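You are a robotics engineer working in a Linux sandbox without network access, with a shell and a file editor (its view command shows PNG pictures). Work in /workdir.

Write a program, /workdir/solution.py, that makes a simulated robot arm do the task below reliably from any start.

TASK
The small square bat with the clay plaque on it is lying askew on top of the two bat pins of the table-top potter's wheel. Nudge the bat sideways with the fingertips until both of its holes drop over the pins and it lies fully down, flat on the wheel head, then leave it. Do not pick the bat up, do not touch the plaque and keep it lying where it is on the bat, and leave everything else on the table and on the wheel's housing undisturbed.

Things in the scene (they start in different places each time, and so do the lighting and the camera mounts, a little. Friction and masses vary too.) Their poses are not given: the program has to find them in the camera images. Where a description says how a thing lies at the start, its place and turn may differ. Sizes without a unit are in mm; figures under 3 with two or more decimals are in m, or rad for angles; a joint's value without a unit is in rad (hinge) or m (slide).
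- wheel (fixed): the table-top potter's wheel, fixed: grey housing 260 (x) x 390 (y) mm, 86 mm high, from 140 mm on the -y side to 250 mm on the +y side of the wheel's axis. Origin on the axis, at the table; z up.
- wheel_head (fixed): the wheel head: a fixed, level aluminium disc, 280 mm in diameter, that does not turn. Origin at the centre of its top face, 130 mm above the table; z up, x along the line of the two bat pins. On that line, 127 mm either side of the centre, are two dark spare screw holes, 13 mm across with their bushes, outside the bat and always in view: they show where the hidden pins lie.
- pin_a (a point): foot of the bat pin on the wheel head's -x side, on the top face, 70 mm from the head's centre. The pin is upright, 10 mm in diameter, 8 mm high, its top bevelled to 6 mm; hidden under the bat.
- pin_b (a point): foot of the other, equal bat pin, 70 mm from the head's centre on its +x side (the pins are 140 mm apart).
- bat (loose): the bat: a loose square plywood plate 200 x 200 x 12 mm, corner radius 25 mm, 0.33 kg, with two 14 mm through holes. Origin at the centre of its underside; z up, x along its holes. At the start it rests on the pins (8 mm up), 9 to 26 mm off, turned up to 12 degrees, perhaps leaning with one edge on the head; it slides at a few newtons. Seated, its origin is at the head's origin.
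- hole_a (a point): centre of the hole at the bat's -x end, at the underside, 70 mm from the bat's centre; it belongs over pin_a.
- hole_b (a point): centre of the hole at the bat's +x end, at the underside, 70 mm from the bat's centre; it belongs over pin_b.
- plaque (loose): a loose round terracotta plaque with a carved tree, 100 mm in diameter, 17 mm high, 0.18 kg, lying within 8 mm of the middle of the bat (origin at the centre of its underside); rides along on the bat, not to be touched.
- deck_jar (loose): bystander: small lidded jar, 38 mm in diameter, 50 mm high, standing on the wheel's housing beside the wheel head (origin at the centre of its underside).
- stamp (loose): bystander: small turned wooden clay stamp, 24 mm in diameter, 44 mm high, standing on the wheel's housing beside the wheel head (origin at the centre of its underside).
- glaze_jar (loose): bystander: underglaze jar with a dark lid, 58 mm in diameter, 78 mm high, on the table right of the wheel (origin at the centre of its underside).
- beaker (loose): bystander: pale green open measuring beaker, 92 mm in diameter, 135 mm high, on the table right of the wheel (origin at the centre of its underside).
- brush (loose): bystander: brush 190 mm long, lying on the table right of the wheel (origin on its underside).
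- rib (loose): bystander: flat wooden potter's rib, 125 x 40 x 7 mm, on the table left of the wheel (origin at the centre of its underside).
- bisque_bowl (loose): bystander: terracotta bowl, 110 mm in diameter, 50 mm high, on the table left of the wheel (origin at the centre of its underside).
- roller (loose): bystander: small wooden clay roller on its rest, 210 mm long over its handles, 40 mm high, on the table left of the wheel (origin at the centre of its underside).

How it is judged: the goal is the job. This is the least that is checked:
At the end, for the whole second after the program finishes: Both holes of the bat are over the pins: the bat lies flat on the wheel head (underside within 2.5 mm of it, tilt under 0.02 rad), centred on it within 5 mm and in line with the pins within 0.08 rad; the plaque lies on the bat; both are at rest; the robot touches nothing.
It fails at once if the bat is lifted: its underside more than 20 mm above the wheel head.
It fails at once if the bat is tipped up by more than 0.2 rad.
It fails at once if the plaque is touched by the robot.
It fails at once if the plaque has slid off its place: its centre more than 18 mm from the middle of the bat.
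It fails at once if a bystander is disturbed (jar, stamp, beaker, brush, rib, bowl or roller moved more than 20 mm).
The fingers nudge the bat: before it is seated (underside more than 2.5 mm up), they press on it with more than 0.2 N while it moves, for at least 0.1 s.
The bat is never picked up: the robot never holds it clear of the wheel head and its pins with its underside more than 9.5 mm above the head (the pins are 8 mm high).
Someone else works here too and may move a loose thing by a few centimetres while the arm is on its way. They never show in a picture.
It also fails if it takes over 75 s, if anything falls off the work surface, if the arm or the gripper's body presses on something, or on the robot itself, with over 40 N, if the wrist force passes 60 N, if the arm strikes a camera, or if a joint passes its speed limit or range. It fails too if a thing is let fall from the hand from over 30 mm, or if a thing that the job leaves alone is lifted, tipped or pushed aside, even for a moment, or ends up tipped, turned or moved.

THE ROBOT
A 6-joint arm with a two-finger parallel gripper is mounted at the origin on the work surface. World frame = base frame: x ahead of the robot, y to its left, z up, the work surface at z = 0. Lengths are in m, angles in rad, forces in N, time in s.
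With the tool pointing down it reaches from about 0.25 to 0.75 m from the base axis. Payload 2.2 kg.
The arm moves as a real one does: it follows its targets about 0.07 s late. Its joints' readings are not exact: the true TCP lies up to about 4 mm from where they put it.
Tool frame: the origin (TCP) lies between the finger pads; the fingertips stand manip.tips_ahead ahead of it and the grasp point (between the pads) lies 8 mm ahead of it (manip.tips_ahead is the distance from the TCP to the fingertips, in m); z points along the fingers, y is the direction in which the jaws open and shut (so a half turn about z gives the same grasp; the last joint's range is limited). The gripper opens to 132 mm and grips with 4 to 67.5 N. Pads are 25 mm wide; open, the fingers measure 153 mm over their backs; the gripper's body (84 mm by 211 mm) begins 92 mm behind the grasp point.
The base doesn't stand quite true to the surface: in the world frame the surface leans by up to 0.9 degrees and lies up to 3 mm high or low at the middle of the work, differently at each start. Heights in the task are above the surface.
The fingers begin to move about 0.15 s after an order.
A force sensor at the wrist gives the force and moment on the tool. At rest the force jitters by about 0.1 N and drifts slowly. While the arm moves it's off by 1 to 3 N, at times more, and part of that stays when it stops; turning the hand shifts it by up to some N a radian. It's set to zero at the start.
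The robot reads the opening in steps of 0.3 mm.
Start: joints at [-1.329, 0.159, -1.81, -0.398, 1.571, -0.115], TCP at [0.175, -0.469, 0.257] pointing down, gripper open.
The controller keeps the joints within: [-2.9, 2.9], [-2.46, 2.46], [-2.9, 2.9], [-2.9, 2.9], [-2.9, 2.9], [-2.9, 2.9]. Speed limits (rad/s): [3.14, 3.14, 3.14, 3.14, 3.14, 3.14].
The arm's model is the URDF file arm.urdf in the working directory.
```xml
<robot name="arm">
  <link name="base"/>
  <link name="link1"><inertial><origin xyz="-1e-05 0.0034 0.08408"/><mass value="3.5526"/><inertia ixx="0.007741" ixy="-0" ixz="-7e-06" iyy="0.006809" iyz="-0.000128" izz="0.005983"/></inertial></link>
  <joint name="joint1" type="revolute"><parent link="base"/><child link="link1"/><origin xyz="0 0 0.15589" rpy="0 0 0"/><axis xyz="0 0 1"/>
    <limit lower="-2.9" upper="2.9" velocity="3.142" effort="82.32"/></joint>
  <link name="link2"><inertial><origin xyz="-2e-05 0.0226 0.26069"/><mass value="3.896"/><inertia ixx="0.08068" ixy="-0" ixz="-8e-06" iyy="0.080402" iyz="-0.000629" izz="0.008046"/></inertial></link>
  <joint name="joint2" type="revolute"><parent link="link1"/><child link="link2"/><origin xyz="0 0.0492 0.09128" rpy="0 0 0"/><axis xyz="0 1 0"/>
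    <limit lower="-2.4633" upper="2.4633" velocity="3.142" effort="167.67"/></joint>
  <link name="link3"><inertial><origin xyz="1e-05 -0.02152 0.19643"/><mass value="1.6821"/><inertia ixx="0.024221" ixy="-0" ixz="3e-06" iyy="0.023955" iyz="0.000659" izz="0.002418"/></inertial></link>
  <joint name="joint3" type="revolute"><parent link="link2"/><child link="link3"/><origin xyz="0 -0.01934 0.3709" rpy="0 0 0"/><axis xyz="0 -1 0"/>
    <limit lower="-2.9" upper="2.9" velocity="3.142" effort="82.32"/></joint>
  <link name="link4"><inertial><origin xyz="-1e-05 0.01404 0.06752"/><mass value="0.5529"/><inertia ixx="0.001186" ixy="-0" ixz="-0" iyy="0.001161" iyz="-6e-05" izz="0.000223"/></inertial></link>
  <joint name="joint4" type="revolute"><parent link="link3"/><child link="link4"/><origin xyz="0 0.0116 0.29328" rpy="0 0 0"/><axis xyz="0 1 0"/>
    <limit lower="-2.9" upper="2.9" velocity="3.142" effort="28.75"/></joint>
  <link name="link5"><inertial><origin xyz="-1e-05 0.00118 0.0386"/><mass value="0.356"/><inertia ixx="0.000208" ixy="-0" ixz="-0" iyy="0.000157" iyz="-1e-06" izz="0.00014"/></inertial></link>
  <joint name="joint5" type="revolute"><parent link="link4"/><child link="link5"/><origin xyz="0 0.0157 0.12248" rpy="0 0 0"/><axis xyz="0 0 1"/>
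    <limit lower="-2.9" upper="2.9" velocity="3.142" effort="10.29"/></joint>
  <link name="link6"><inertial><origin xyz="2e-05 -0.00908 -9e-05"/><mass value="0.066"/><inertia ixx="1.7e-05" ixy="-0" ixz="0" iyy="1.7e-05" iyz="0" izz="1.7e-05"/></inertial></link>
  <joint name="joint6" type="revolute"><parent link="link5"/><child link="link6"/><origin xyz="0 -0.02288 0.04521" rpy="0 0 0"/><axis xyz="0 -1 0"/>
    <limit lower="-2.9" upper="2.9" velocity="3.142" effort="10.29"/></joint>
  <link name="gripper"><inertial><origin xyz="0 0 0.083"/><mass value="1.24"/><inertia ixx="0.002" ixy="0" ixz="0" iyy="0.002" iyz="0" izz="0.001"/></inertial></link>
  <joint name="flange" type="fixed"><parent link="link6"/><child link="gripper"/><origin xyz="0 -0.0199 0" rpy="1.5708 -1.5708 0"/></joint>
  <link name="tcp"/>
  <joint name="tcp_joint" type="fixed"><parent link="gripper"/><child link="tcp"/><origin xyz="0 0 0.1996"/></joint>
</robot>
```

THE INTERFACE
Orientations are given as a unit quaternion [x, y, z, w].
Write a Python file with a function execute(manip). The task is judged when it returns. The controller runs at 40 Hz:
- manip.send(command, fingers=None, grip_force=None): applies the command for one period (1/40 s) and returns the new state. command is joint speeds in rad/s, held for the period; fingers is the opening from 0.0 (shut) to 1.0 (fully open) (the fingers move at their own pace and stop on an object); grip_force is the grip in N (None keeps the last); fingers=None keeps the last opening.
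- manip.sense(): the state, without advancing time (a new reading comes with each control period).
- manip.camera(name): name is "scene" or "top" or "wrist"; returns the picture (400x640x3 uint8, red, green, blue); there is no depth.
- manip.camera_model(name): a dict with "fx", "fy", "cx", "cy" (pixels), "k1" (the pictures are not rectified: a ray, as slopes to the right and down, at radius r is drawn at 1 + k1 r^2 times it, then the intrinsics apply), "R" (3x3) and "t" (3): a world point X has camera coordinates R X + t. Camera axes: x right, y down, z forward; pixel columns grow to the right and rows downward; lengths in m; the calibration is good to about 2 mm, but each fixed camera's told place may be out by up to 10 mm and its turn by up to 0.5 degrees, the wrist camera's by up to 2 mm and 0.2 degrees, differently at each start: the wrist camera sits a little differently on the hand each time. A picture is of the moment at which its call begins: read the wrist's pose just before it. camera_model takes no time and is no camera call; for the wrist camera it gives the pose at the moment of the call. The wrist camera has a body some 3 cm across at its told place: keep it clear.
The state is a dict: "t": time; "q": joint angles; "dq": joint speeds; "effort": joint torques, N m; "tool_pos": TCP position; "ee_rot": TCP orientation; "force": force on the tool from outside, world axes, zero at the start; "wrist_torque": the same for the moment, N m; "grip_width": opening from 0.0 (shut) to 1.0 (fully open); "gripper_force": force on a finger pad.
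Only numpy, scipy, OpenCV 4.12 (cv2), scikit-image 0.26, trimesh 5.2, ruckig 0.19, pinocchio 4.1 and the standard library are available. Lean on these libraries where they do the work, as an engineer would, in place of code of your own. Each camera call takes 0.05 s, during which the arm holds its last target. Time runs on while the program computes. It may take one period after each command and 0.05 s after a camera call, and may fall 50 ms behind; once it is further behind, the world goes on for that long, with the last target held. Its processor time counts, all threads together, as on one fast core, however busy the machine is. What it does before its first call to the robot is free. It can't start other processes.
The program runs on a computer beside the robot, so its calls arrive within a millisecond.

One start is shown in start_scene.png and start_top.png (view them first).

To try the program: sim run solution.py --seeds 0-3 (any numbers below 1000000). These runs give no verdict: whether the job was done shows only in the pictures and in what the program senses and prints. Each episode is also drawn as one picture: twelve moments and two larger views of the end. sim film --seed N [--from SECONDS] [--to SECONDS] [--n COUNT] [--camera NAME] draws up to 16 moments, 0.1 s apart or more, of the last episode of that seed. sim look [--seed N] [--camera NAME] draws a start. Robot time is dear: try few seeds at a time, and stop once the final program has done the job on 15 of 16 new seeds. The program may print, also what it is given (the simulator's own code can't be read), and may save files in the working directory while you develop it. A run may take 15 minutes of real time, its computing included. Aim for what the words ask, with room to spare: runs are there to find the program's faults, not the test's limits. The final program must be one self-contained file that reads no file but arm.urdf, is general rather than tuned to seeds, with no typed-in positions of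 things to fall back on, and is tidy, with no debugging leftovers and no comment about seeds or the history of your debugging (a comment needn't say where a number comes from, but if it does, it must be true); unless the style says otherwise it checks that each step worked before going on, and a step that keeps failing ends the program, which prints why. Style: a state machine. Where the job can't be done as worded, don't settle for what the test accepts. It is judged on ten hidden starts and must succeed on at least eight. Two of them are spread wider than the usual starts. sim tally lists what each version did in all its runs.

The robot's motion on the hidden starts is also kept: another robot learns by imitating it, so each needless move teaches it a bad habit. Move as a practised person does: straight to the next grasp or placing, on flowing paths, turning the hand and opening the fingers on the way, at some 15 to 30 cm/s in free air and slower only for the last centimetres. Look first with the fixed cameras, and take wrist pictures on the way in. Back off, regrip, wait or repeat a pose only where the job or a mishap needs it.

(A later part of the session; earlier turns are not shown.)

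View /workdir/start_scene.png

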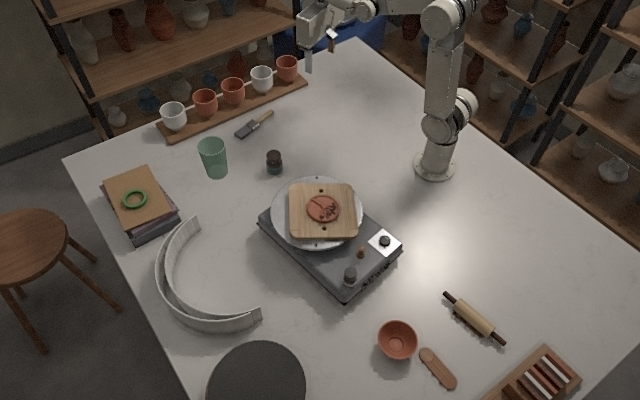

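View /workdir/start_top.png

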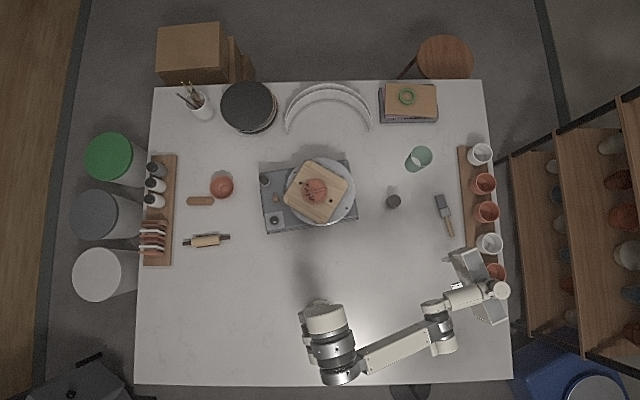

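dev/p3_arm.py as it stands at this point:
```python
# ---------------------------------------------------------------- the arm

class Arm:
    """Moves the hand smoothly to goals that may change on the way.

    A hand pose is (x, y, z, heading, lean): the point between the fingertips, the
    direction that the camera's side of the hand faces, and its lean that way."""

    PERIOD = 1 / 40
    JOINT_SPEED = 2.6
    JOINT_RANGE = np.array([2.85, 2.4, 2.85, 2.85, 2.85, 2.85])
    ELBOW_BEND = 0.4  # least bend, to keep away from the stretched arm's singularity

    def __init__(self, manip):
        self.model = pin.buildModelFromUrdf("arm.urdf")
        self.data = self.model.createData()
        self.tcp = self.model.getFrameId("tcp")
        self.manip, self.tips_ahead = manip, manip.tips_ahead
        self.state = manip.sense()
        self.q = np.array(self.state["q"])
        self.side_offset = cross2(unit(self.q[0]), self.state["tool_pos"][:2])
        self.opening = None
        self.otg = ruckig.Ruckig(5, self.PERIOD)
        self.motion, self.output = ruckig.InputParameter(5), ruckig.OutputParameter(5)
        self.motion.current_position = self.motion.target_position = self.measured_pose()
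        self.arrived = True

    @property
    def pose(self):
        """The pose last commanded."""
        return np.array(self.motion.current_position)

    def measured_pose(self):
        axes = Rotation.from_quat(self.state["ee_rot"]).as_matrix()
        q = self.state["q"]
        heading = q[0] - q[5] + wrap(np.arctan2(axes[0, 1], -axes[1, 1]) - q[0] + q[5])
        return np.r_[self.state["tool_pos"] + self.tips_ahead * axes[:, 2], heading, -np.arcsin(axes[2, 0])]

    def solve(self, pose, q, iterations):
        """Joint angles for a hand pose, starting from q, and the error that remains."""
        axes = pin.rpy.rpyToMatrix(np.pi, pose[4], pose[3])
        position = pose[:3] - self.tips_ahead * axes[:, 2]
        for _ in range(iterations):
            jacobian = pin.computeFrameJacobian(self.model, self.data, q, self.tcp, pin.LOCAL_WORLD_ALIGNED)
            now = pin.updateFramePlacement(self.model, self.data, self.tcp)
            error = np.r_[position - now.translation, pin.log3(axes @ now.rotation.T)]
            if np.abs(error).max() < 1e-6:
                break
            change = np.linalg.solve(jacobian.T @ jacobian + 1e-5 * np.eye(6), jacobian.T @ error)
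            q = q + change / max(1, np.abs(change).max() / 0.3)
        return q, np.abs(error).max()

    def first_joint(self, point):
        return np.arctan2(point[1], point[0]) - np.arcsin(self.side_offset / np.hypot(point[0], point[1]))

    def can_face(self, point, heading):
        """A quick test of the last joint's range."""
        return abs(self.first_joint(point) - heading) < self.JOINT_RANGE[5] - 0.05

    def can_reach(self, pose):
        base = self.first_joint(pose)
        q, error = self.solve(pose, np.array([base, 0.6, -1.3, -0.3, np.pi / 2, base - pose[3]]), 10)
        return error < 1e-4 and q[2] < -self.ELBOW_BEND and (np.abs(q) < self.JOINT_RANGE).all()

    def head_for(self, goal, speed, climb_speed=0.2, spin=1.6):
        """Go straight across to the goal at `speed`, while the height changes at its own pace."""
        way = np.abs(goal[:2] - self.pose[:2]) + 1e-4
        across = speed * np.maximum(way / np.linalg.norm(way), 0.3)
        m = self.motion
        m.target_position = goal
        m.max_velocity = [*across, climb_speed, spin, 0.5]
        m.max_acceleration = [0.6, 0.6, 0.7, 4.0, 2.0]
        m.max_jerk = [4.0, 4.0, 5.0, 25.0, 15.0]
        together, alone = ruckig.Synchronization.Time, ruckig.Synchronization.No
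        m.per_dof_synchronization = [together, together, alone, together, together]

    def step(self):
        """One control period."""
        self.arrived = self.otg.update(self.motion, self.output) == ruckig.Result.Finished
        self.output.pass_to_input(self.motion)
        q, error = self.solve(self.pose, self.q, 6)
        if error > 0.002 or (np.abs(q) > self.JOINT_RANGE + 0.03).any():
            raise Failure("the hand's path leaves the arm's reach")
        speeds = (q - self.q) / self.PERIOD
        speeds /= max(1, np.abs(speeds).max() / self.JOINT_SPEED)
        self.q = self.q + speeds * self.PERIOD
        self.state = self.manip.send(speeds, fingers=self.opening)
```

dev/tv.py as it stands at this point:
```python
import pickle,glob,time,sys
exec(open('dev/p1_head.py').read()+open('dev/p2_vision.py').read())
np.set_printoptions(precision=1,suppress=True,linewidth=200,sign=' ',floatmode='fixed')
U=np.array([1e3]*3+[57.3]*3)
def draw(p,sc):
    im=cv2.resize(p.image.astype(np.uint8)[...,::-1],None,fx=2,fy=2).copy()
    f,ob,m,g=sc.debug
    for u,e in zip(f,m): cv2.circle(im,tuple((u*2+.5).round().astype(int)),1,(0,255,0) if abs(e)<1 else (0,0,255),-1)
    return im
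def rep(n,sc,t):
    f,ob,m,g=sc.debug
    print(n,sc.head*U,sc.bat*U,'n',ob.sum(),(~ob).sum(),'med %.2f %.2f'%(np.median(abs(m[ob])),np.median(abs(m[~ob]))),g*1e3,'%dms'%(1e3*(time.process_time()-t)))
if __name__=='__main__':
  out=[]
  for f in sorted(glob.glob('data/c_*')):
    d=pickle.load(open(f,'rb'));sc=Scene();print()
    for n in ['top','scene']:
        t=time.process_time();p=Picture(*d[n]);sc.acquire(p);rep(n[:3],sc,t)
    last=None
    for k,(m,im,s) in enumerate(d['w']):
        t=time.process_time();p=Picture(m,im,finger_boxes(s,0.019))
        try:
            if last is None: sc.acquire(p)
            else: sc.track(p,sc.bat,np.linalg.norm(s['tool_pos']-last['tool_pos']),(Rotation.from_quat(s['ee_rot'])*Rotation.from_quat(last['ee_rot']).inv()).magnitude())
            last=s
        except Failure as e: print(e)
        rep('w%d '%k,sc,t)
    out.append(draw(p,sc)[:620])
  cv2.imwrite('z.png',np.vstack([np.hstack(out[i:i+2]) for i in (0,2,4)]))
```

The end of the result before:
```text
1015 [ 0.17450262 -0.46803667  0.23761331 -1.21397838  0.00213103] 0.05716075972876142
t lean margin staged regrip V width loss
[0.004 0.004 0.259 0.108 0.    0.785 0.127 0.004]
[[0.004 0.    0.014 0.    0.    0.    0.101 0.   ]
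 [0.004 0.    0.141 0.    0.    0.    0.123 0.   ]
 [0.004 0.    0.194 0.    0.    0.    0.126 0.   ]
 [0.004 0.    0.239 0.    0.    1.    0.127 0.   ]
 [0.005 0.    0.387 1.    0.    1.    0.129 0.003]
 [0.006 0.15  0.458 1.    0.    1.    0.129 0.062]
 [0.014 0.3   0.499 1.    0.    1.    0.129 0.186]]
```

```bash
cd /workdir; cat > dev/p5_job.py <<'E'
# ---------------------------------------------------------------- the job

class Job:
    """The state machine: each state is a method that returns the next one, or None at the end."""

    MAX_NUDGES, TIME_LIMIT = 6, 66.0
    FREE_SPEED, NUDGE_SPEED = 0.27, 0.025
    BUMP_FORCE = 7.0
    PERIODS_PER_PICTURE = 6

    def __init__(self, manip):
        self.manip, self.arm, self.scene = manip, Arm(manip), Scene()
        self.grip = self.lean = None
        self.nudges = 0
        self.tip_height = TIP_HEIGHT
        self.pictured_from = None  # the hand's pose at the last good wrist picture
        self.free_force = np.zeros(3)

    def run(self):
        state = self.look
        while state is not None:
            print(f"{self.arm.state['t']:5.2f} s  {state.__name__}")
            state = state()

    # -- states

    def look(self):
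        """Find the head and the bat with the fixed cameras."""
        found = []
        for camera in ("top", "scene") * 3:
            try:
                self.scene.acquire(Picture(self.manip.camera_model(camera), self.manip.camera(camera)))
                found.append(np.r_[self.scene.head, self.scene.bat])
            except Failure as failure:
                print(f"{camera} camera: {failure}")
            if found and camera == "scene":
                self.scene.head, self.scene.bat = np.split(np.mean(found, axis=0), 2)
                self.scene.head[2] = HEAD_HEIGHT
                return self.plan
        raise Failure("the fixed cameras do not show the bat on the wheel head")

    def plan(self):
        """Choose where the fingertips meet the bat."""
        self.nudges += 1
        if self.nudges > self.MAX_NUDGES:
            raise Failure(f"the bat is still not seated after {self.MAX_NUDGES} tries")
        self.grip, self.lean = plan_nudge(self.arm, self.scene.head, self.scene.bat)
        self.arm.opening = GRIPS.widths[self.grip] / JAW_SPAN
        return self.approach

    def approach(self):
        """Cross to the grip and sink towards it, with a wrist picture as the hand slows down."""
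        goal = self.beside_bat(CLEAR_HEIGHT)
        while (distance := self.fingers_from(goal)) > 0.03:
            high = distance > 0.12 and self.nudges == 1
            self.move(self.beside_bat(CRUISE_HEIGHT) if high else goal, self.FREE_SPEED, 0.12)
        self.observe(afresh=True)
        return self.descend if self.grip_still_suits() else self.plan

    def descend(self):
        """Come down beside the bat, with a last look before the fingertips pass its top."""
        while self.height() > EDGE_HEIGHT + 0.008:
            goal = self.beside_bat(self.tip_height)
            distance = self.fingers_from(goal)
            if distance > 0.006:
                goal = self.beside_bat(CLEAR_HEIGHT if distance > 0.04 else EDGE_HEIGHT)
            self.move(goal, self.FREE_SPEED, 0.09)
        before = planar(self.scene.bat)
        self.observe()
        if way_to_go(self.scene.bat, before) > STANDOFF:
            return self.approach if self.grip_still_suits() else self.plan
        self.free_force = self.arm.state["force"]
        goal = self.beside_bat(self.tip_height)
        while self.fingers_from(goal) > 0.003:
            self.move(self.beside_bat(EDGE_HEIGHT), self.FREE_SPEED, 0.06)
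        while self.height() > self.tip_height + 0.002:
            self.move(goal, self.NUDGE_SPEED, 0.06)
            if self.bumped():
                print("the fingertips came down on something")
                self.tip_height = min(self.tip_height + 0.0015, BAT_THICK - 0.003)
                return self.release
        return self.nudge

    def nudge(self):
        """Close in, then carry the bat towards its goal, aiming anew at every picture."""
        scene, arm = self.scene, self.arm
        touch = hand_pose(scene.head, scene.bat, self.grip, self.lean, self.tip_height)
        while self.fingers_from(touch) > 0.0015:
            self.move(touch, self.NUDGE_SPEED, 0.06)
        closest, stalls = np.inf, 0
        guess = scene.bat
        while stalls < 5:
            hand = arm.lagging_pose()
            self.observe(guess=guess)
            print('   ', np.round(scene.bat * ([1e3] * 3 + [57.3] * 3), 1), caught_hole(scene.bat), np.round(arm.state['force'] - self.free_force, 1), end=' ')  #DEV
            if is_seated(scene.bat):
                break
            goals, scores = rate_nudges(scene.bat, self.grip)
            goal = goals[np.argmax(scores)]
            left = way_to_go(scene.bat, goal)
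            touch = hand_pose(scene.head, scene.bat, self.grip, self.lean, self.tip_height)
            slip = self.fingers_from(touch, arm.measured_pose())
            print(np.argmax(scores), round(scores.max(), 2), 'left %.1f slip %.1f' % (left * 1e3, slip * 1e3))  #DEV
            if slip > 0.01 or (left > 0.004 and scores.max() < -0.3):
                print("this grip cannot take the bat any further")
                break
            miss = way_to_go(scene.bat, np.zeros(3))
            stalls = 0 if miss < closest - 0.0005 else stalls + 1
            closest = min(closest, miss)
            target = carried(hand, scene.head, scene.bat, goal)
            target[2] = touch[2]
            for _ in range(self.PERIODS_PER_PICTURE):
                self.move(target, self.NUDGE_SPEED, 0.06, spin=0.2)
                if self.bumped():
                    print("the bat resists")
                    return self.release
            guess = scene.bat
        return self.release

    def release(self):
        """Draw the fingertips off the bat and upwards, and look at the result."""
        scene = self.scene
        back = -turn(scene.head[5] + scene.bat[5]) @ GRIPS.normals[self.grip].sum(0)
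        start = self.arm.pose
        goal = start + np.r_[0.01 * back / np.linalg.norm(back), 0, 0, 0]
        while self.fingers_from(goal) > 0.007:
            self.move(goal, 0.08, 0.15)
        goal[2] = scene.head[2] + CLEAR_HEIGHT + 0.01
        while self.height() < CLEAR_HEIGHT:
            self.move(goal, 0.08, 0.15)
        self.observe()
        print('   ', np.round(scene.bat * ([1e3] * 3 + [57.3] * 3), 1))  #DEV
        return self.finish if is_seated(scene.bat) else self.plan

    def finish(self):
        """Come to rest, clear of the bat."""
        while not self.arm.arrived:
            self.arm.step()
        print("the bat is seated on both pins")

    # -- helpers

    def move(self, goal, speed, climb_speed, spin=1.6):
        """One control period's motion towards a goal."""
        if self.arm.state["t"] > self.TIME_LIMIT:
            raise Failure("out of time")
        self.arm.head_for(goal, speed, climb_speed, spin)
        self.arm.step()

    def beside_bat(self, height):
        return hand_pose(self.scene.head, self.scene.bat, self.grip, self.lean, height, STANDOFF)

    def height(self):
        """The commanded height of the fingertips above the head."""
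        pose = self.arm.pose
        return unplace(self.scene.head, pose[:3])[2] - FINGER_HALF_WIDTH * np.sin(pose[4])

    def fingers_from(self, goal, pose=None):
        """How far across the farther fingertip is from its place at a goal."""
        pose = self.arm.pose if pose is None else pose
        swing = JAW_SPAN / 2 * (goal[3] - pose[3]) * unit(goal[3])
        return max(np.linalg.norm(goal[:2] - pose[:2] + side * swing) for side in (-1, 1))

    def bumped(self):
        return np.linalg.norm(self.arm.state["force"] - self.free_force) > self.BUMP_FORCE

    def grip_still_suits(self):
        scores = rate_nudges(self.scene.bat)[1].max(1)
        return scores[self.grip] > min(0.08, scores.max() - 0.1) and self.arm.can_reach(self.beside_bat(CLEAR_HEIGHT))

    def observe(self, afresh=False, guess=None):
        """Update the scene from a wrist picture; if that fails, stop and search in further ones."""
        for attempt in range(4):
            state = self.arm.state = self.manip.sense()
            pose = self.arm.measured_pose()
            picture = Picture(self.manip.camera_model("wrist"), self.manip.camera("wrist"),
                              finger_boxes(state, self.arm.tips_ahead))
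            try:
                if afresh or attempt > 1:
                    self.scene.acquire(picture)
                else:
                    moved = pose - self.pictured_from
                    self.scene.track(picture, self.scene.bat if guess is None else guess,
                                     np.linalg.norm(moved[:3]), np.linalg.norm(moved[3:]))
                self.pictured_from = pose
                return
            except Failure as failure:
                print(f"wrist camera: {failure}")
        raise Failure("the wrist camera has lost the bat")


def execute(manip):
    try:
        Job(manip).run()
    except Failure as failure:
        print(f"stopped: {failure}")
E
python3 - <<'E'
s=open('/workdir/dev/p3_arm.py').read()
s=s.replace('''    def measured_pose(self):''','''    def lagging_pose(self):
        """The pose commanded a moment ago, which the arm is passing through now."""
        return self.pose - self.LAG * np.array(self.motion.current_velocity)

    def measured_pose(self):''')
s=s.replace("    PERIOD = 1 / 40\n","    PERIOD, LAG = 1 / 40, 0.05\n")
s=s.replace("speed, climb_speed=0.2, spin=1.6","speed, climb_speed, spin")
open('/workdir/dev/p3_arm.py','w').write(s)
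E
cat > dev/build.sh <<'E'
cd /workdir
cat dev/p1_head.py dev/p2_vision.py dev/p3_arm.py dev/p4_plan.py dev/p5_job.py > dev/full.py
cat dev/full.py dev/rec.py > dev/run.py
grep -v '#DEV' dev/full.py > solution.py
E
sh dev/build.sh; sim run dev/run.py --seeds 0-3
```

```text
seed 0: ran (8.16 s, 0.08 s of it while the program computed)
  peaks (forces smoothed over 0.04 s; joint_speed as a share of its limit): {'wrist_N': 2.82, 'joint_speed': 0.21}
  printed:
     0.00 s  look
     0.00 s  plan
     0.00 s  approach
     2.48 s  descend
     3.63 s  nudge
        [ 13.5  16.5   7.   -3.4  -0.1 -11.5] None [ 0.7  1.2 -0.2] 0 0.2 left 33.9 slip 3.0
        [ 13.4  16.5   7.   -3.4  -0.  -11.5] None [ 1.   1.4 -0.3] 0 0.2 left 33.9 slip 1.2
        [ 11.5  15.7   7.   -3.5  -0.  -11.2] None [-0.4  2.2 -1. ] 0 0.2 left 32.0 slip 3.1
        [ 9.8 12.4  7.2 -3.7  0.  -9.6] None [ 0.2  2.9 -1.1] 0 0.2 left 26.4 slip 3.2
        [ 8.4  9.5  7.4 -3.9  0.1 -7.9] None [ 0.6  2.1 -0.4] 0 0.2 left 21.2 slip 3.3
        [ 6.4  8.1  7.5 -3.7  0.  -6.3] None [ 0.4  2.2 -0.9] 0 0.2 left 17.2 slip 3.2
        [ 4.6  6.   7.7 -3.6 -0.  -4.7] None [-0.8  1.6 -1.4] 0 0.2 left 12.7 slip 3.1
        [ 0.6  3.9  5.  -0.2  2.4 -3.8] 1 [0.3 2.5 0.6] 0 0.2 left 8.6 slip 2.8
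        [-0.2  1.1  3.7 -0.3  2.1 -2. ] 1 [0.9 0.9 0.1] 0 0.2 left 3.5 slip 2.5
        [-0.  -0.3  0.4 -0.4  0.4 -0.8] 1 [ 0.9  0.9 -0.2]  5.76 s  release
        [ 0.2 -0.2  0.7 -0.8  0.5 -0.8]
     6.58 s  finish
    the bat is seated on both pins
    data/r_1799218255_30165.pkl
seed 1: ran (22.54 s, 0.14 s of it while the program computed)
  peaks (forces smoothed over 0.04 s; joint_speed as a share of its limit): {'wrist_N': 2.17, 'joint_speed': 0.6}
  printed:
     0.00 s  look
     0.00 s  plan
     0.00 s  approach
     2.47 s  descend
     3.62 s  nudge
        [-16.3  19.    6.8  -3.8  -0.    1.9] None [ 0.3  0.2 -1.2] 0 0.2 left 26.9 slip 5.1
        [-16.   18.7   6.8  -3.8   0.    2. ] None [ 1.4 -0.4 -1. ] 0 0.2 left 26.6 slip 3.4
        [-12.2  16.7   6.9  -3.8   0.    2.8] None [ 1.  -0.7 -1.2] 0 0.2 left 23.5 slip 2.8
        [-8.6 14.6  7.  -3.9 -0.   3.4] None [ 1.2 -0.9 -1.2] 0 0.2 left 20.7 slip 2.8
        [-6.2 11.9  7.1 -3.9  0.   2.9] None [ 1.  -1.  -1.1] 0 0.2 left 16.6 slip 2.8
        [-4.3  8.7  7.3 -4.  -0.   2.2] None [ 0.8 -1.1 -0.8] 0 0.2 left 12.1 slip 2.9
        [-2.3  4.9  6.1 -2.6 -1.3  2. ] 0 [1.  0.2 0.1] 0 0.2 left 7.3 slip 4.7
        [-0.7  1.2  0.3  0.2 -0.6  1.1] 0 [ 0.2  0.3 -0.4]  5.34 s  release
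        [-0.1  1.4  2.1  0.2 -0.1  1.1]
     6.12 s  plan
     6.12 s  approach
     6.17 s  descend
     7.44 s  nudge
        [-0.4  0.1  2.3  0.4 -0.4  0.7] 0 [ 0.3 -0.8  1.7] 0 0.2 left 1.0 slip 2.5
        [-0.   0.1  2.3  0.3 -0.2  0.7] 0 [ 0.8 -0.8  2. ] 0 0.2 left 1.0 slip 0.7
        [ 0.3  0.2  2.3  0.2 -0.   0.7] 0 [ 0.3 -0.4  1.4] 0 0.2 left 1.1 slip 1.1
        [0.6 0.2 2.3 0.1 0.  0.7] 1 [-0.2 -0.7  1.9] 0 0.02 left 0.6 slip 1.6
        [0.9 0.3 2.3 0.  0.2 0.6] 1 [-0.2 -0.5  1.4] 0 0.02 left 0.5 slip 1.8
        [ 1.1  0.3  2.3 -0.   0.3  0.6] 1 [ 0.2 -0.5  1.5] 0 0.02 left 0.5 slip 1.7
     8.97 s  release
        [ 0.9  0.7  3.4 -0.2  0.5  0.6]
     9.67 s  plan
     9.67 s  approach
     9.72 s  descend
    10.97 s  nudge
        [ 0.   0.5  2.3 -0.  -0.   0.8] 0 [-0.7  0.4 -0.4] 0 0.15 left 1.4 slip 5.4
        [ 0.2  0.6  2.   0.1 -0.   0.7] 0 [-0.3  0.6 -0. ] 11.49 s  release
        [ 0.2  0.8  3.4 -0.2  0.5  0.7]
    12.24 s  plan
    12.24 s  approach
    12.29 s  descend
    13.54 s  nudge
        [ 0.1 -0.2  2.4 -0.1 -0.1  0.4] 0 [-0.2  0.1 -1.4] 0 0.15 left 0.3 slip 3.7
        [ 0.3 -0.3  2.4 -0.   0.1  0.4] 1 [-0.5 -0.2  0.1] 0 0.14 left 0.7 slip 1.0
        [ 0.5 -0.3  2.3 -0.   0.1  0.3] 1 [-0.4 -0.2 -0.7] 0 0.14 left 0.7 slip 1.2
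        [ 0.7 -0.2  2.4 -0.1  0.3  0.3] 1 [-0.8  0.2 -0.8] 0 0.14 left 0.6 slip 1.6
        [ 0.9 -0.2  2.5 -0.1  0.3  0.3] 1 [-0.5 -0.  -0.8] 0 0.14 left 0.5 slip 1.7
        [ 1.  -0.1  2.5 -0.2  0.4  0.3] 1 [-0.7  0.  -0.9] 0 0.14 left 0.5 slip 1.8
    15.07 s  release
        [ 0.8  0.4  3.9 -0.5  0.9  0.3]
    15.82 s  plan
    15.82 s  approach
    16.39 s  plan
    16.39 s  approach
    17.87 s  descend
    18.94 s  nudge
        [-1.7 -2.8  3.8  0.5 -0.4 -0.2] 0 [-0.4 -0.5 -0.1] 0 0.2 left 3.1 slip 7.2
        [-1.5 -2.9  3.5  0.6 -0.6 -0.2] 0 [-0.2 -0.8  0.7] 0 0.2 left 3.1 slip 2.6
        [-2.4 -2.4  3.2  0.8 -0.6  0.6] 0 [-1.8  0.2 -0.5] 0 0.2 left 1.6 slip 1.8
        [-2.9 -2.2  3.1  0.9 -0.6  0.8] 0 [-0.4 -0.5 -0.1] 0 0.2 left 1.2 slip 1.5
        [-2.8 -2.3  3.   1.  -0.6  0.8] 0 [-1.2 -0.5  0.4] 0 0.2 left 1.2 slip 3.3
        [-2.6 -2.4  3.   1.  -0.5  0.9] 0 [-0.2 -0.   0.1] 0 0.2 left 1.2 slip 4.8
    20.47 s  release
        [-3.2 -2.3  3.6  1.1 -0.9  0.9]
    21.19 s  plan
    stopped: the bat is still not seated after 6 tries
    data/r_1799218286_30165.pkl
seed 2: ran (7.47 s, 0.25 s of it while the program computed)
  peaks (forces smoothed over 0.04 s; joint_speed as a share of its limit): {'wrist_N': 5.1, 'joint_speed': 0.3}
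  printed:
     0.00 s  look
     0.00 s  plan
     0.00 s  approach
     2.10 s  descend
     3.38 s  nudge
        [-12.8  -8.4   7.6   3.8   0.1  -9.2] None [-0.7 -1.3  0.6] 0 0.2 left 23.9 slip 3.9
        [-13.   -8.5   7.6   3.8   0.1  -9.2] None [-0.5 -0.5  1. ] 0 0.2 left 24.1 slip 1.0
        [-11.2  -9.    7.5   3.8   0.1  -8.6] None [-0.4 -1.1 -0.5] 0 0.2 left 22.8 slip 2.9
        [-8.8 -9.1  7.5  3.9  0.1 -7.8] None [-0.5 -1.3  0.5] 0 0.2 left 20.9 slip 4.3
        [-6.5 -7.5  7.8  3.7  0.2 -6.2] None [-0.9 -1.1  0.8] 0 0.2 left 16.5 slip 4.2
        [-3.  -6.   6.1  1.7 -1.4 -4.9] 0 [-0.5 -2.7  2.7] 0 0.14 left 11.9 slip 4.1
        [-2.2 -3.6  5.4  0.2 -2.  -3.2] 0 [ 1.1 -2.   0.8] 0 0.14 left 7.6 slip 4.5
        [-0.6 -0.7  1.4  0.5 -0.  -1.4] 1 [-0.6 -2.   0.8]  5.08 s  release
        [ 0.  -0.7  1.9  0.5  0.  -0.9]
     5.88 s  finish
    the bat is seated on both pins
    data/r_1799218254_30165.pkl
seed 3: ran (7.68 s, 0.13 s of it while the program computed)
  peaks (forces smoothed over 0.04 s; joint_speed as a share of its limit): {'wrist_N': 14.56, 'joint_speed': 0.22}
  printed:
     0.00 s  look
     0.00 s  plan
     0.00 s  approach
     2.31 s  descend
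     3.48 s  nudge
        [-16.4  16.3   7.   -4.   -0.1   1.5] None [-0.1  1.  -0.2] 0 0.2 left 24.5 slip 5.1
        [-15.8  15.5   7.   -4.   -0.1   0.8] None [-1.2  0.1 -0.5] 0 0.2 left 22.9 slip 3.4
        [-14.6  13.7   7.1  -4.   -0.   -0.7] None [-1.1  0.5 -0.1] 5 0.17 left 20.6 slip 5.1
        [-13.5  11.8   7.3  -4.   -0.   -1.9] None [-2.   0.5  0.3] 2 0.1 left 19.5 slip 7.6
        [-11.4   9.    7.5  -4.1  -0.   -2.1] None [-1.9  0.   0.8] 2 0.07 left 16.2 slip 8.1
        [-8.8  6.3  7.7 -4.2 -0.  -1.9] None [-2.1  0.3  0.5] 2 0.06 left 12.3 slip 8.1
        [-5.7  3.6  8.  -4.1 -0.  -1.6] None [-1.8 -0.1  0.4] 2 0.03 left 7.9 slip 8.1
        [ 0.8  1.4  1.3 -0.2  0.4  0.9] 1 [-1.1  0.5 -1.6]  5.21 s  release
        [ 0.9  1.2  1.1 -0.3  0.1  1.1]
     6.08 s  finish
    the bat is seated on both pins
    data/r_1799218245_30165.pkl
seed 0 drawn, picture: /workdir/pics/film_14_0.png
seed 1 drawn, picture: /workdir/pics/film_14_1.png
seed 2 drawn, picture: /workdir/pics/film_14_2.png
seed 3 drawn, picture: /workdir/pics/film_14_3.png
4 run
```

View /workdir/pics/film_14_1.png

```bash
cd /workdir; cat > dev/replay.py <<'E'
import pickle,glob,time,sys
exec(open('dev/full.py').read())
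np.set_printoptions(precision=1,suppress=True,linewidth=200,sign=' ',floatmode='fixed')
U=np.array([1e3]*3+[57.3]*3)
def draw(p,sc,Z=3):
    im=cv2.resize(p.image.astype(np.uint8)[:300,:,::-1],None,fx=Z,fy=Z,interpolation=cv2.INTER_CUBIC).copy()
    f,ob,m,g=sc.debug
    for u,e in zip(f,m): cv2.circle(im,tuple(((u+.5)*Z-.5).round().astype(int)),1,(0,255,0) if abs(e)<.7 else (0,0,255) if e>0 else (255,0,0),-1)
    return im
def replay(f,show=(),verbose=True,last_n=999):
    d=pickle.load(open(f,'rb'));sc=Scene();last=None;out=[];res=[]
    for k,(n,m,im,s) in enumerate(d['pics'][:last_n]):
        t=time.process_time()
        p=Picture(m,im,finger_boxes(s,0.019) if n=='wrist' else None)
        try:
            if last is None: sc.acquire(p)
            else: sc.track(p,sc.bat,np.linalg.norm(s['tool_pos']-last['tool_pos']),(Rotation.from_quat(s['ee_rot'])*Rotation.from_quat(last['ee_rot']).inv()).magnitude())
            if n=='wrist': last=s
        except Failure as e: print(k,e)
        fo,ob,ms,g=sc.debug
        res.append(np.r_[sc.head,sc.bat])
        if verbose: print('%2d'%k,n[:3],'%.2f'%s['t'],'tipz %.1f'%((s['tool_pos'][2]-.019-sc.head[2])*1e3),sc.head*U,sc.bat*U,'n',ob.sum(),(~ob).sum(),'med %.2f %.2f'%(np.median(abs(ms[ob])),np.median(abs(ms[~ob]))),g*1e3,'%dms'%(1e3*(time.process_time()-t)))
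        if k in show: out.append(draw(p,sc))
    if out: cv2.imwrite('z.png',np.vstack(out))
    return np.array(res)
if __name__=='__main__':
    replay(glob.glob('data/r_*%s*'%sys.argv[1])[0],[int(a) for a in sys.argv[2:]])
E
OMP_NUM_THREADS=1 python3 dev/replay.py 8286 12 17
```

View /workdir/z.png

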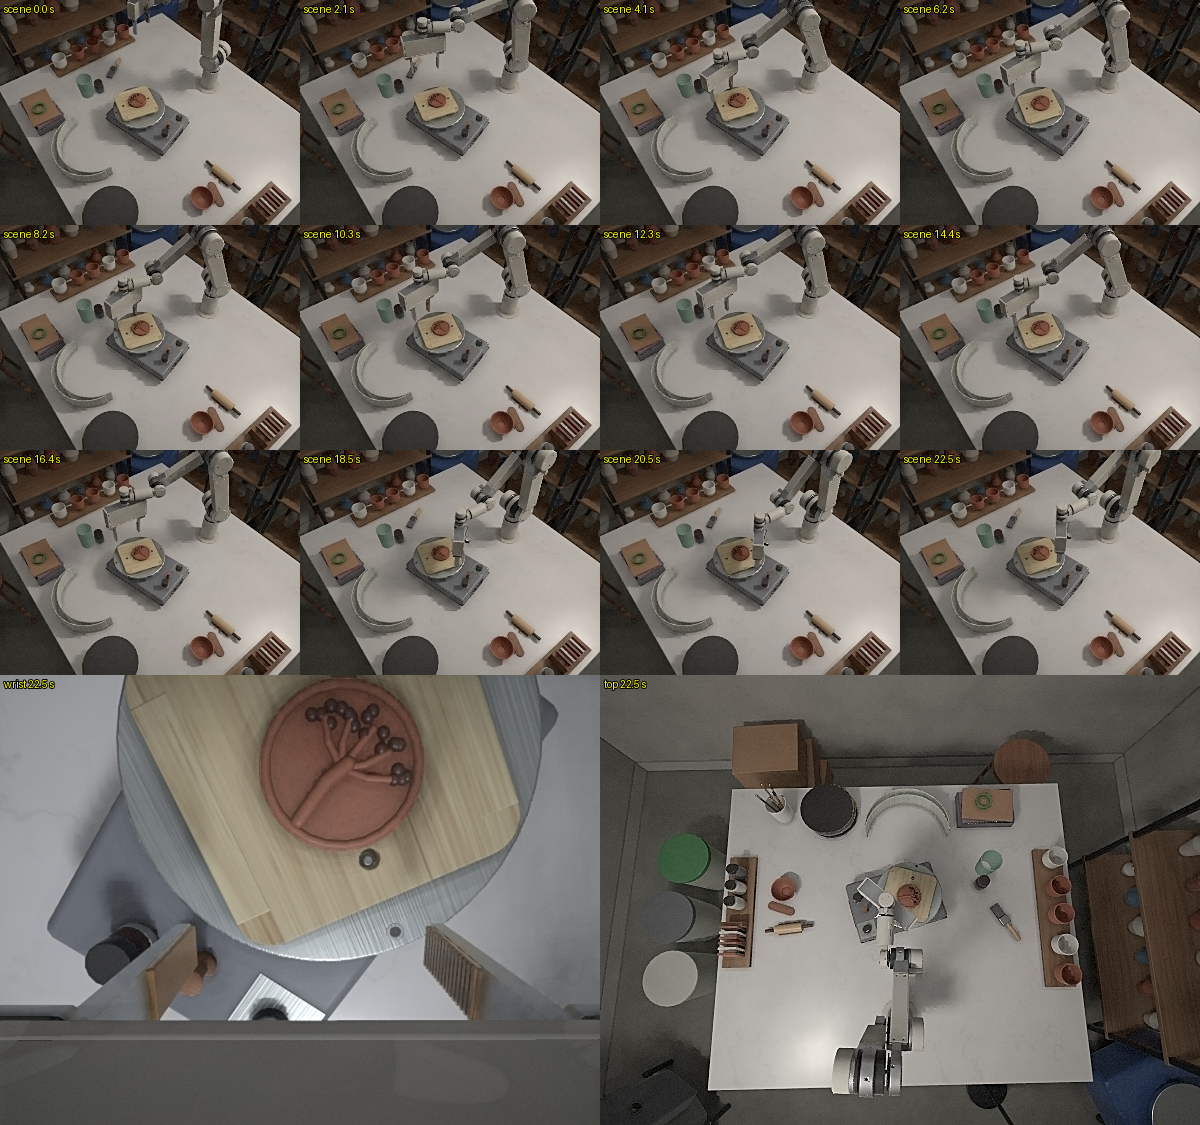

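```text
 0 top 0.00 tipz 106.4 [499.2 -32.4 131.2  -0.1   0.1 163.4] [-14.3  16.3   6.9  -3.9   0.0   0.4] n 132 132 med 0.84 0.48 [ 0.0 -0.0  0.0] 275ms
 1 sce 0.19 tipz 105.3 [518.6 -36.3 132.3  -0.3   0.2 163.9] [-11.8  17.1   7.0  -3.8   0.0   0.8] n 132 131 med 0.88 0.45 [-0.0 -0.1  0.2] 62ms
 2 wri 2.47 tipz 93.0 [504.0 -45.8 129.1  -0.1   0.2 162.4] [-16.0  18.9   6.8  -3.7   0.0   1.7] n 103 59 med 0.32 0.64 [ 0.1 -0.0  0.1] 67ms
 3 wri 2.99 tipz 47.7 [504.4 -45.5 128.9  -0.2   0.3 162.3] [-15.8  19.0   6.7  -3.8  -0.1   1.9] n 103 49 med 0.33 0.49 [-0.1  0.1  0.2] 43ms
 4 wri 3.94 tipz 3.6 [503.8 -45.0 128.5  -0.3   0.4 162.3] [-16.3  19.0   6.8  -3.9  -0.1   1.9] n 82 42 med 0.37 0.81 [-0.0  0.2  0.1] 31ms
 5 wri 4.14 tipz 5.9 [503.8 -45.0 128.4  -0.3   0.4 162.3] [-16.0  18.8   6.8  -3.8  -0.0   2.0] n 85 43 med 0.33 0.79 [ 0.0  0.1  0.1] 35ms
 6 wri 4.34 tipz 6.6 [504.3 -45.1 128.4  -0.3   0.4 162.3] [-12.2  16.7   6.9  -3.8  -0.0   2.8] n 85 43 med 0.33 0.75 [ 0.0  0.1 -0.0] 41ms
 7 wri 4.54 tipz 6.9 [504.9 -45.4 128.6  -0.3   0.4 162.3] [-8.6 14.6  7.0 -3.9 -0.0  3.4] n 88 41 med 0.29 0.96 [-0.0  0.0 -0.0] 36ms
 8 wri 4.74 tipz 6.9 [505.1 -45.4 128.7  -0.3   0.4 162.3] [-6.2 11.8  7.1 -3.9  0.0  2.9] n 88 39 med 0.28 1.16 [-0.1 -0.1 -0.0] 42ms
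 9 wri 4.94 tipz 7.0 [505.3 -45.5 128.8  -0.3   0.5 162.3] [-4.3  8.6  7.3 -4.0 -0.0  2.2] n 88 43 med 0.35 1.17 [-0.1 -0.1  0.1] 40ms
10 wri 5.14 tipz 7.2 [505.3 -45.5 128.8  -0.3   0.5 162.3] [-2.4  4.8  6.0 -2.6 -1.3  2.0] n 89 37 med 0.28 1.10 [-0.1] 39ms
11 wri 5.34 tipz 7.4 [505.3 -45.5 128.6  -0.3   0.5 162.3] [-0.7  1.1  0.3  0.1 -0.6  1.0] n 89 37 med 0.20 1.81 [] 40ms
12 wri 6.12 tipz 51.5 [505.8 -45.6 127.4  -0.3   0.5 162.3] [-0.1  1.3  2.1  0.2 -0.1  1.1] n 102 72 med 0.21 0.71 [] 36ms
13 wri 6.17 tipz 58.4 [505.9 -45.6 127.2  -0.3   0.5 162.3] [-0.0  1.3  2.3  0.1 -0.1  1.1] n 102 71 med 0.20 0.54 [] 39ms
14 wri 6.82 tipz 45.4 [505.9 -45.6 127.2  -0.3   0.5 162.3] [ 0.1  1.3  2.2  0.1 -0.1  1.1] n 100 67 med 0.24 0.70 [] 32ms
15 wri 7.77 tipz 1.3 [506.0 -45.6 127.5  -0.3   0.5 162.3] [ 0.1  1.2  1.2  0.2 -0.3  1.0] n 81 37 med 0.19 1.67 [] 41ms
16 wri 7.97 tipz 3.8 [506.0 -45.6 127.6  -0.3   0.5 162.3] [ 0.2  1.2  1.3  0.2 -0.3  1.0] n 83 36 med 0.19 1.49 [] 35ms
17 wri 8.17 tipz 5.1 [506.0 -45.6 127.5  -0.4   0.5 162.4] [ 0.2  1.2  1.4  0.2 -0.2  1.0] n 85 36 med 0.20 1.55 [] 36ms
18 wri 8.37 tipz 6.6 [506.0 -45.6 127.5  -0.4   0.5 162.4] [ 0.2  1.1  1.5  0.1 -0.3  1.1] n 89 37 med 0.20 1.48 [] 41ms
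19 wri 8.57 tipz 6.7 [506.0 -45.6 127.4  -0.4   0.5 162.4] [ 0.2  1.1  1.4  0.1 -0.3  1.0] n 89 37 med 0.22 1.40 [] 35ms
20 wri 8.77 tipz 6.8 [506.0 -45.7 127.4  -0.4   0.5 162.4] [ 0.2  1.0  1.5  0.1 -0.3  1.0] n 89 37 med 0.22 1.47 [] 41ms
21 wri 9.67 tipz 49.6 [505.8 -45.8 126.8  -0.4   0.5 162.4] [-0.0  1.2  2.6  0.0 -0.2  1.0] n 101 71 med 0.25 0.70 [] 36ms
22 wri 9.72 tipz 56.4 [505.8 -45.8 126.8  -0.4   0.6 162.4] [-0.0  1.3  2.5  0.1 -0.2  1.0] n 103 71 med 0.24 0.85 [] 42ms
23 wri 10.34 tipz 46.4 [505.8 -45.7 127.1  -0.4   0.6 162.4] [ 0.1  1.4  2.7 -0.2  0.2  1.1] n 90 60 med 0.21 0.71 [] 42ms
24 wri 11.29 tipz 1.6 [505.8 -45.6 127.5  -0.4   0.6 162.4] [ 0.3  1.4  1.7 -0.3  0.1  1.1] n 73 53 med 0.20 1.11 [] 33ms
25 wri 11.49 tipz 4.0 [505.9 -45.5 127.5  -0.4   0.6 162.4] [ 0.2  1.4  1.5 -0.1 -0.0  1.1] n 75 53 med 0.19 1.11 [] 42ms
26 wri 12.24 tipz 49.6 [505.8 -45.7 127.3  -0.4   0.6 162.4] [ 0.1  1.5  2.8 -0.3  0.5  1.1] n 87 62 med 0.23 0.81 [] 34ms
27 wri 12.29 tipz 56.4 [505.9 -45.7 127.3  -0.4   0.6 162.4] [ 0.2  1.6  2.9 -0.4  0.5  1.1] n 90 63 med 0.20 0.77 [] 40ms
28 wri 12.92 tipz 47.0 [505.9 -45.7 127.3  -0.4   0.6 162.4] [ 0.2  1.6  2.6 -0.3  0.5  1.1] n 85 60 med 0.20 0.76 [] 43ms
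29 wri 13.87 tipz 1.6 [505.9 -45.5 127.6  -0.4   0.6 162.4] [ 0.3  1.5  1.7 -0.3  0.1  1.1] n 74 53 med 0.19 1.13 [] 34ms
30 wri 14.07 tipz 4.3 [505.9 -45.6 127.5  -0.4   0.6 162.4] [ 0.3  1.4  1.7 -0.2  0.1  1.1] n 73 54 med 0.20 1.00 [] 44ms
31 wri 14.27 tipz 5.1 [505.9 -45.6 127.5  -0.4   0.6 162.4] [ 0.2  1.4  1.6 -0.1  0.0  1.1] n 73 54 med 0.19 1.17 [] 35ms
32 wri 14.47 tipz 6.8 [505.9 -45.6 127.5  -0.4   0.6 162.4] [ 0.3  1.4  1.7 -0.2  0.1  1.1] n 74 54 med 0.22 1.16 [] 43ms
33 wri 14.67 tipz 6.8 [506.0 -45.6 127.5  -0.4   0.6 162.4] [ 0.3  1.3  1.7 -0.2  0.1  1.1] n 74 53 med 0.20 1.20 [] 39ms
34 wri 14.87 tipz 6.8 [505.9 -45.6 127.5  -0.4   0.6 162.4] [ 0.3  1.3  1.6 -0.2  0.0  1.1] n 74 54 med 0.18 1.23 [] 30ms
35 wri 15.82 tipz 48.9 [505.9 -45.7 127.2  -0.4   0.6 162.4] [ 0.2  1.7  2.7 -0.4  0.5  1.0] n 85 62 med 0.22 0.65 [] 43ms
36 wri 16.39 tipz 60.8 [504.5 -45.4 127.3  -0.4   0.6 162.5] [-0.9  1.1  1.8  0.1  0.3  0.8] n 98 79 med 0.25 0.65 [] 36ms
37 wri 17.87 tipz 64.1 [506.0 -46.5 125.9  -0.1   0.5 163.0] [-1.4 -2.5  3.8  0.9 -0.2  0.3] n 98 74 med 0.23 0.33 [] 38ms
38 wri 18.32 tipz 50.1 [506.3 -46.7 125.6  -0.0   0.4 163.0] [-1.5 -2.8  3.9  1.2 -0.6  0.1] n 93 68 med 0.16 0.35 [] 44ms
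39 wri 19.27 tipz 4.4 [507.0 -46.9 126.2  -0.0   0.3 163.0] [-1.0 -2.4  4.1  0.3  0.1 -0.2] n 79 45 med 0.14 0.28 [] 27ms
40 wri 19.47 tipz 5.9 [507.0 -47.0 126.3   0.0   0.3 163.0] [-0.9 -2.4  3.8  0.3 -0.1 -0.2] n 81 42 med 0.18 0.30 [] 43ms
41 wri 19.67 tipz 6.1 [507.1 -47.0 126.4   0.0   0.3 163.0] [-1.9 -1.9  3.5  0.5 -0.1  0.5] n 78 44 med 0.15 0.35 [] 41ms
42 wri 19.87 tipz 6.8 [507.1 -47.0 126.4   0.1   0.3 163.0] [-2.3 -1.7  3.4  0.6 -0.1  0.8] n 78 42 med 0.16 0.26 [] 37ms
43 wri 20.07 tipz 7.1 [507.1 -47.1 126.4   0.1   0.3 163.0] [-2.3 -1.8  3.4  0.7 -0.1  0.8] n 80 44 med 0.17 0.35 [] 42ms
44 wri 20.27 tipz 7.0 [507.1 -47.1 126.4   0.1   0.3 162.9] [-2.2 -1.8  3.4  0.7 -0.0  0.8] n 79 42 med 0.14 0.36 [] 35ms
45 wri 21.19 tipz 51.1 [506.5 -46.9 126.1   0.1   0.2 163.0] [-2.8 -1.9  4.1  0.8 -0.4  0.8] n 89 72 med 0.17 0.30 [] 42ms
```

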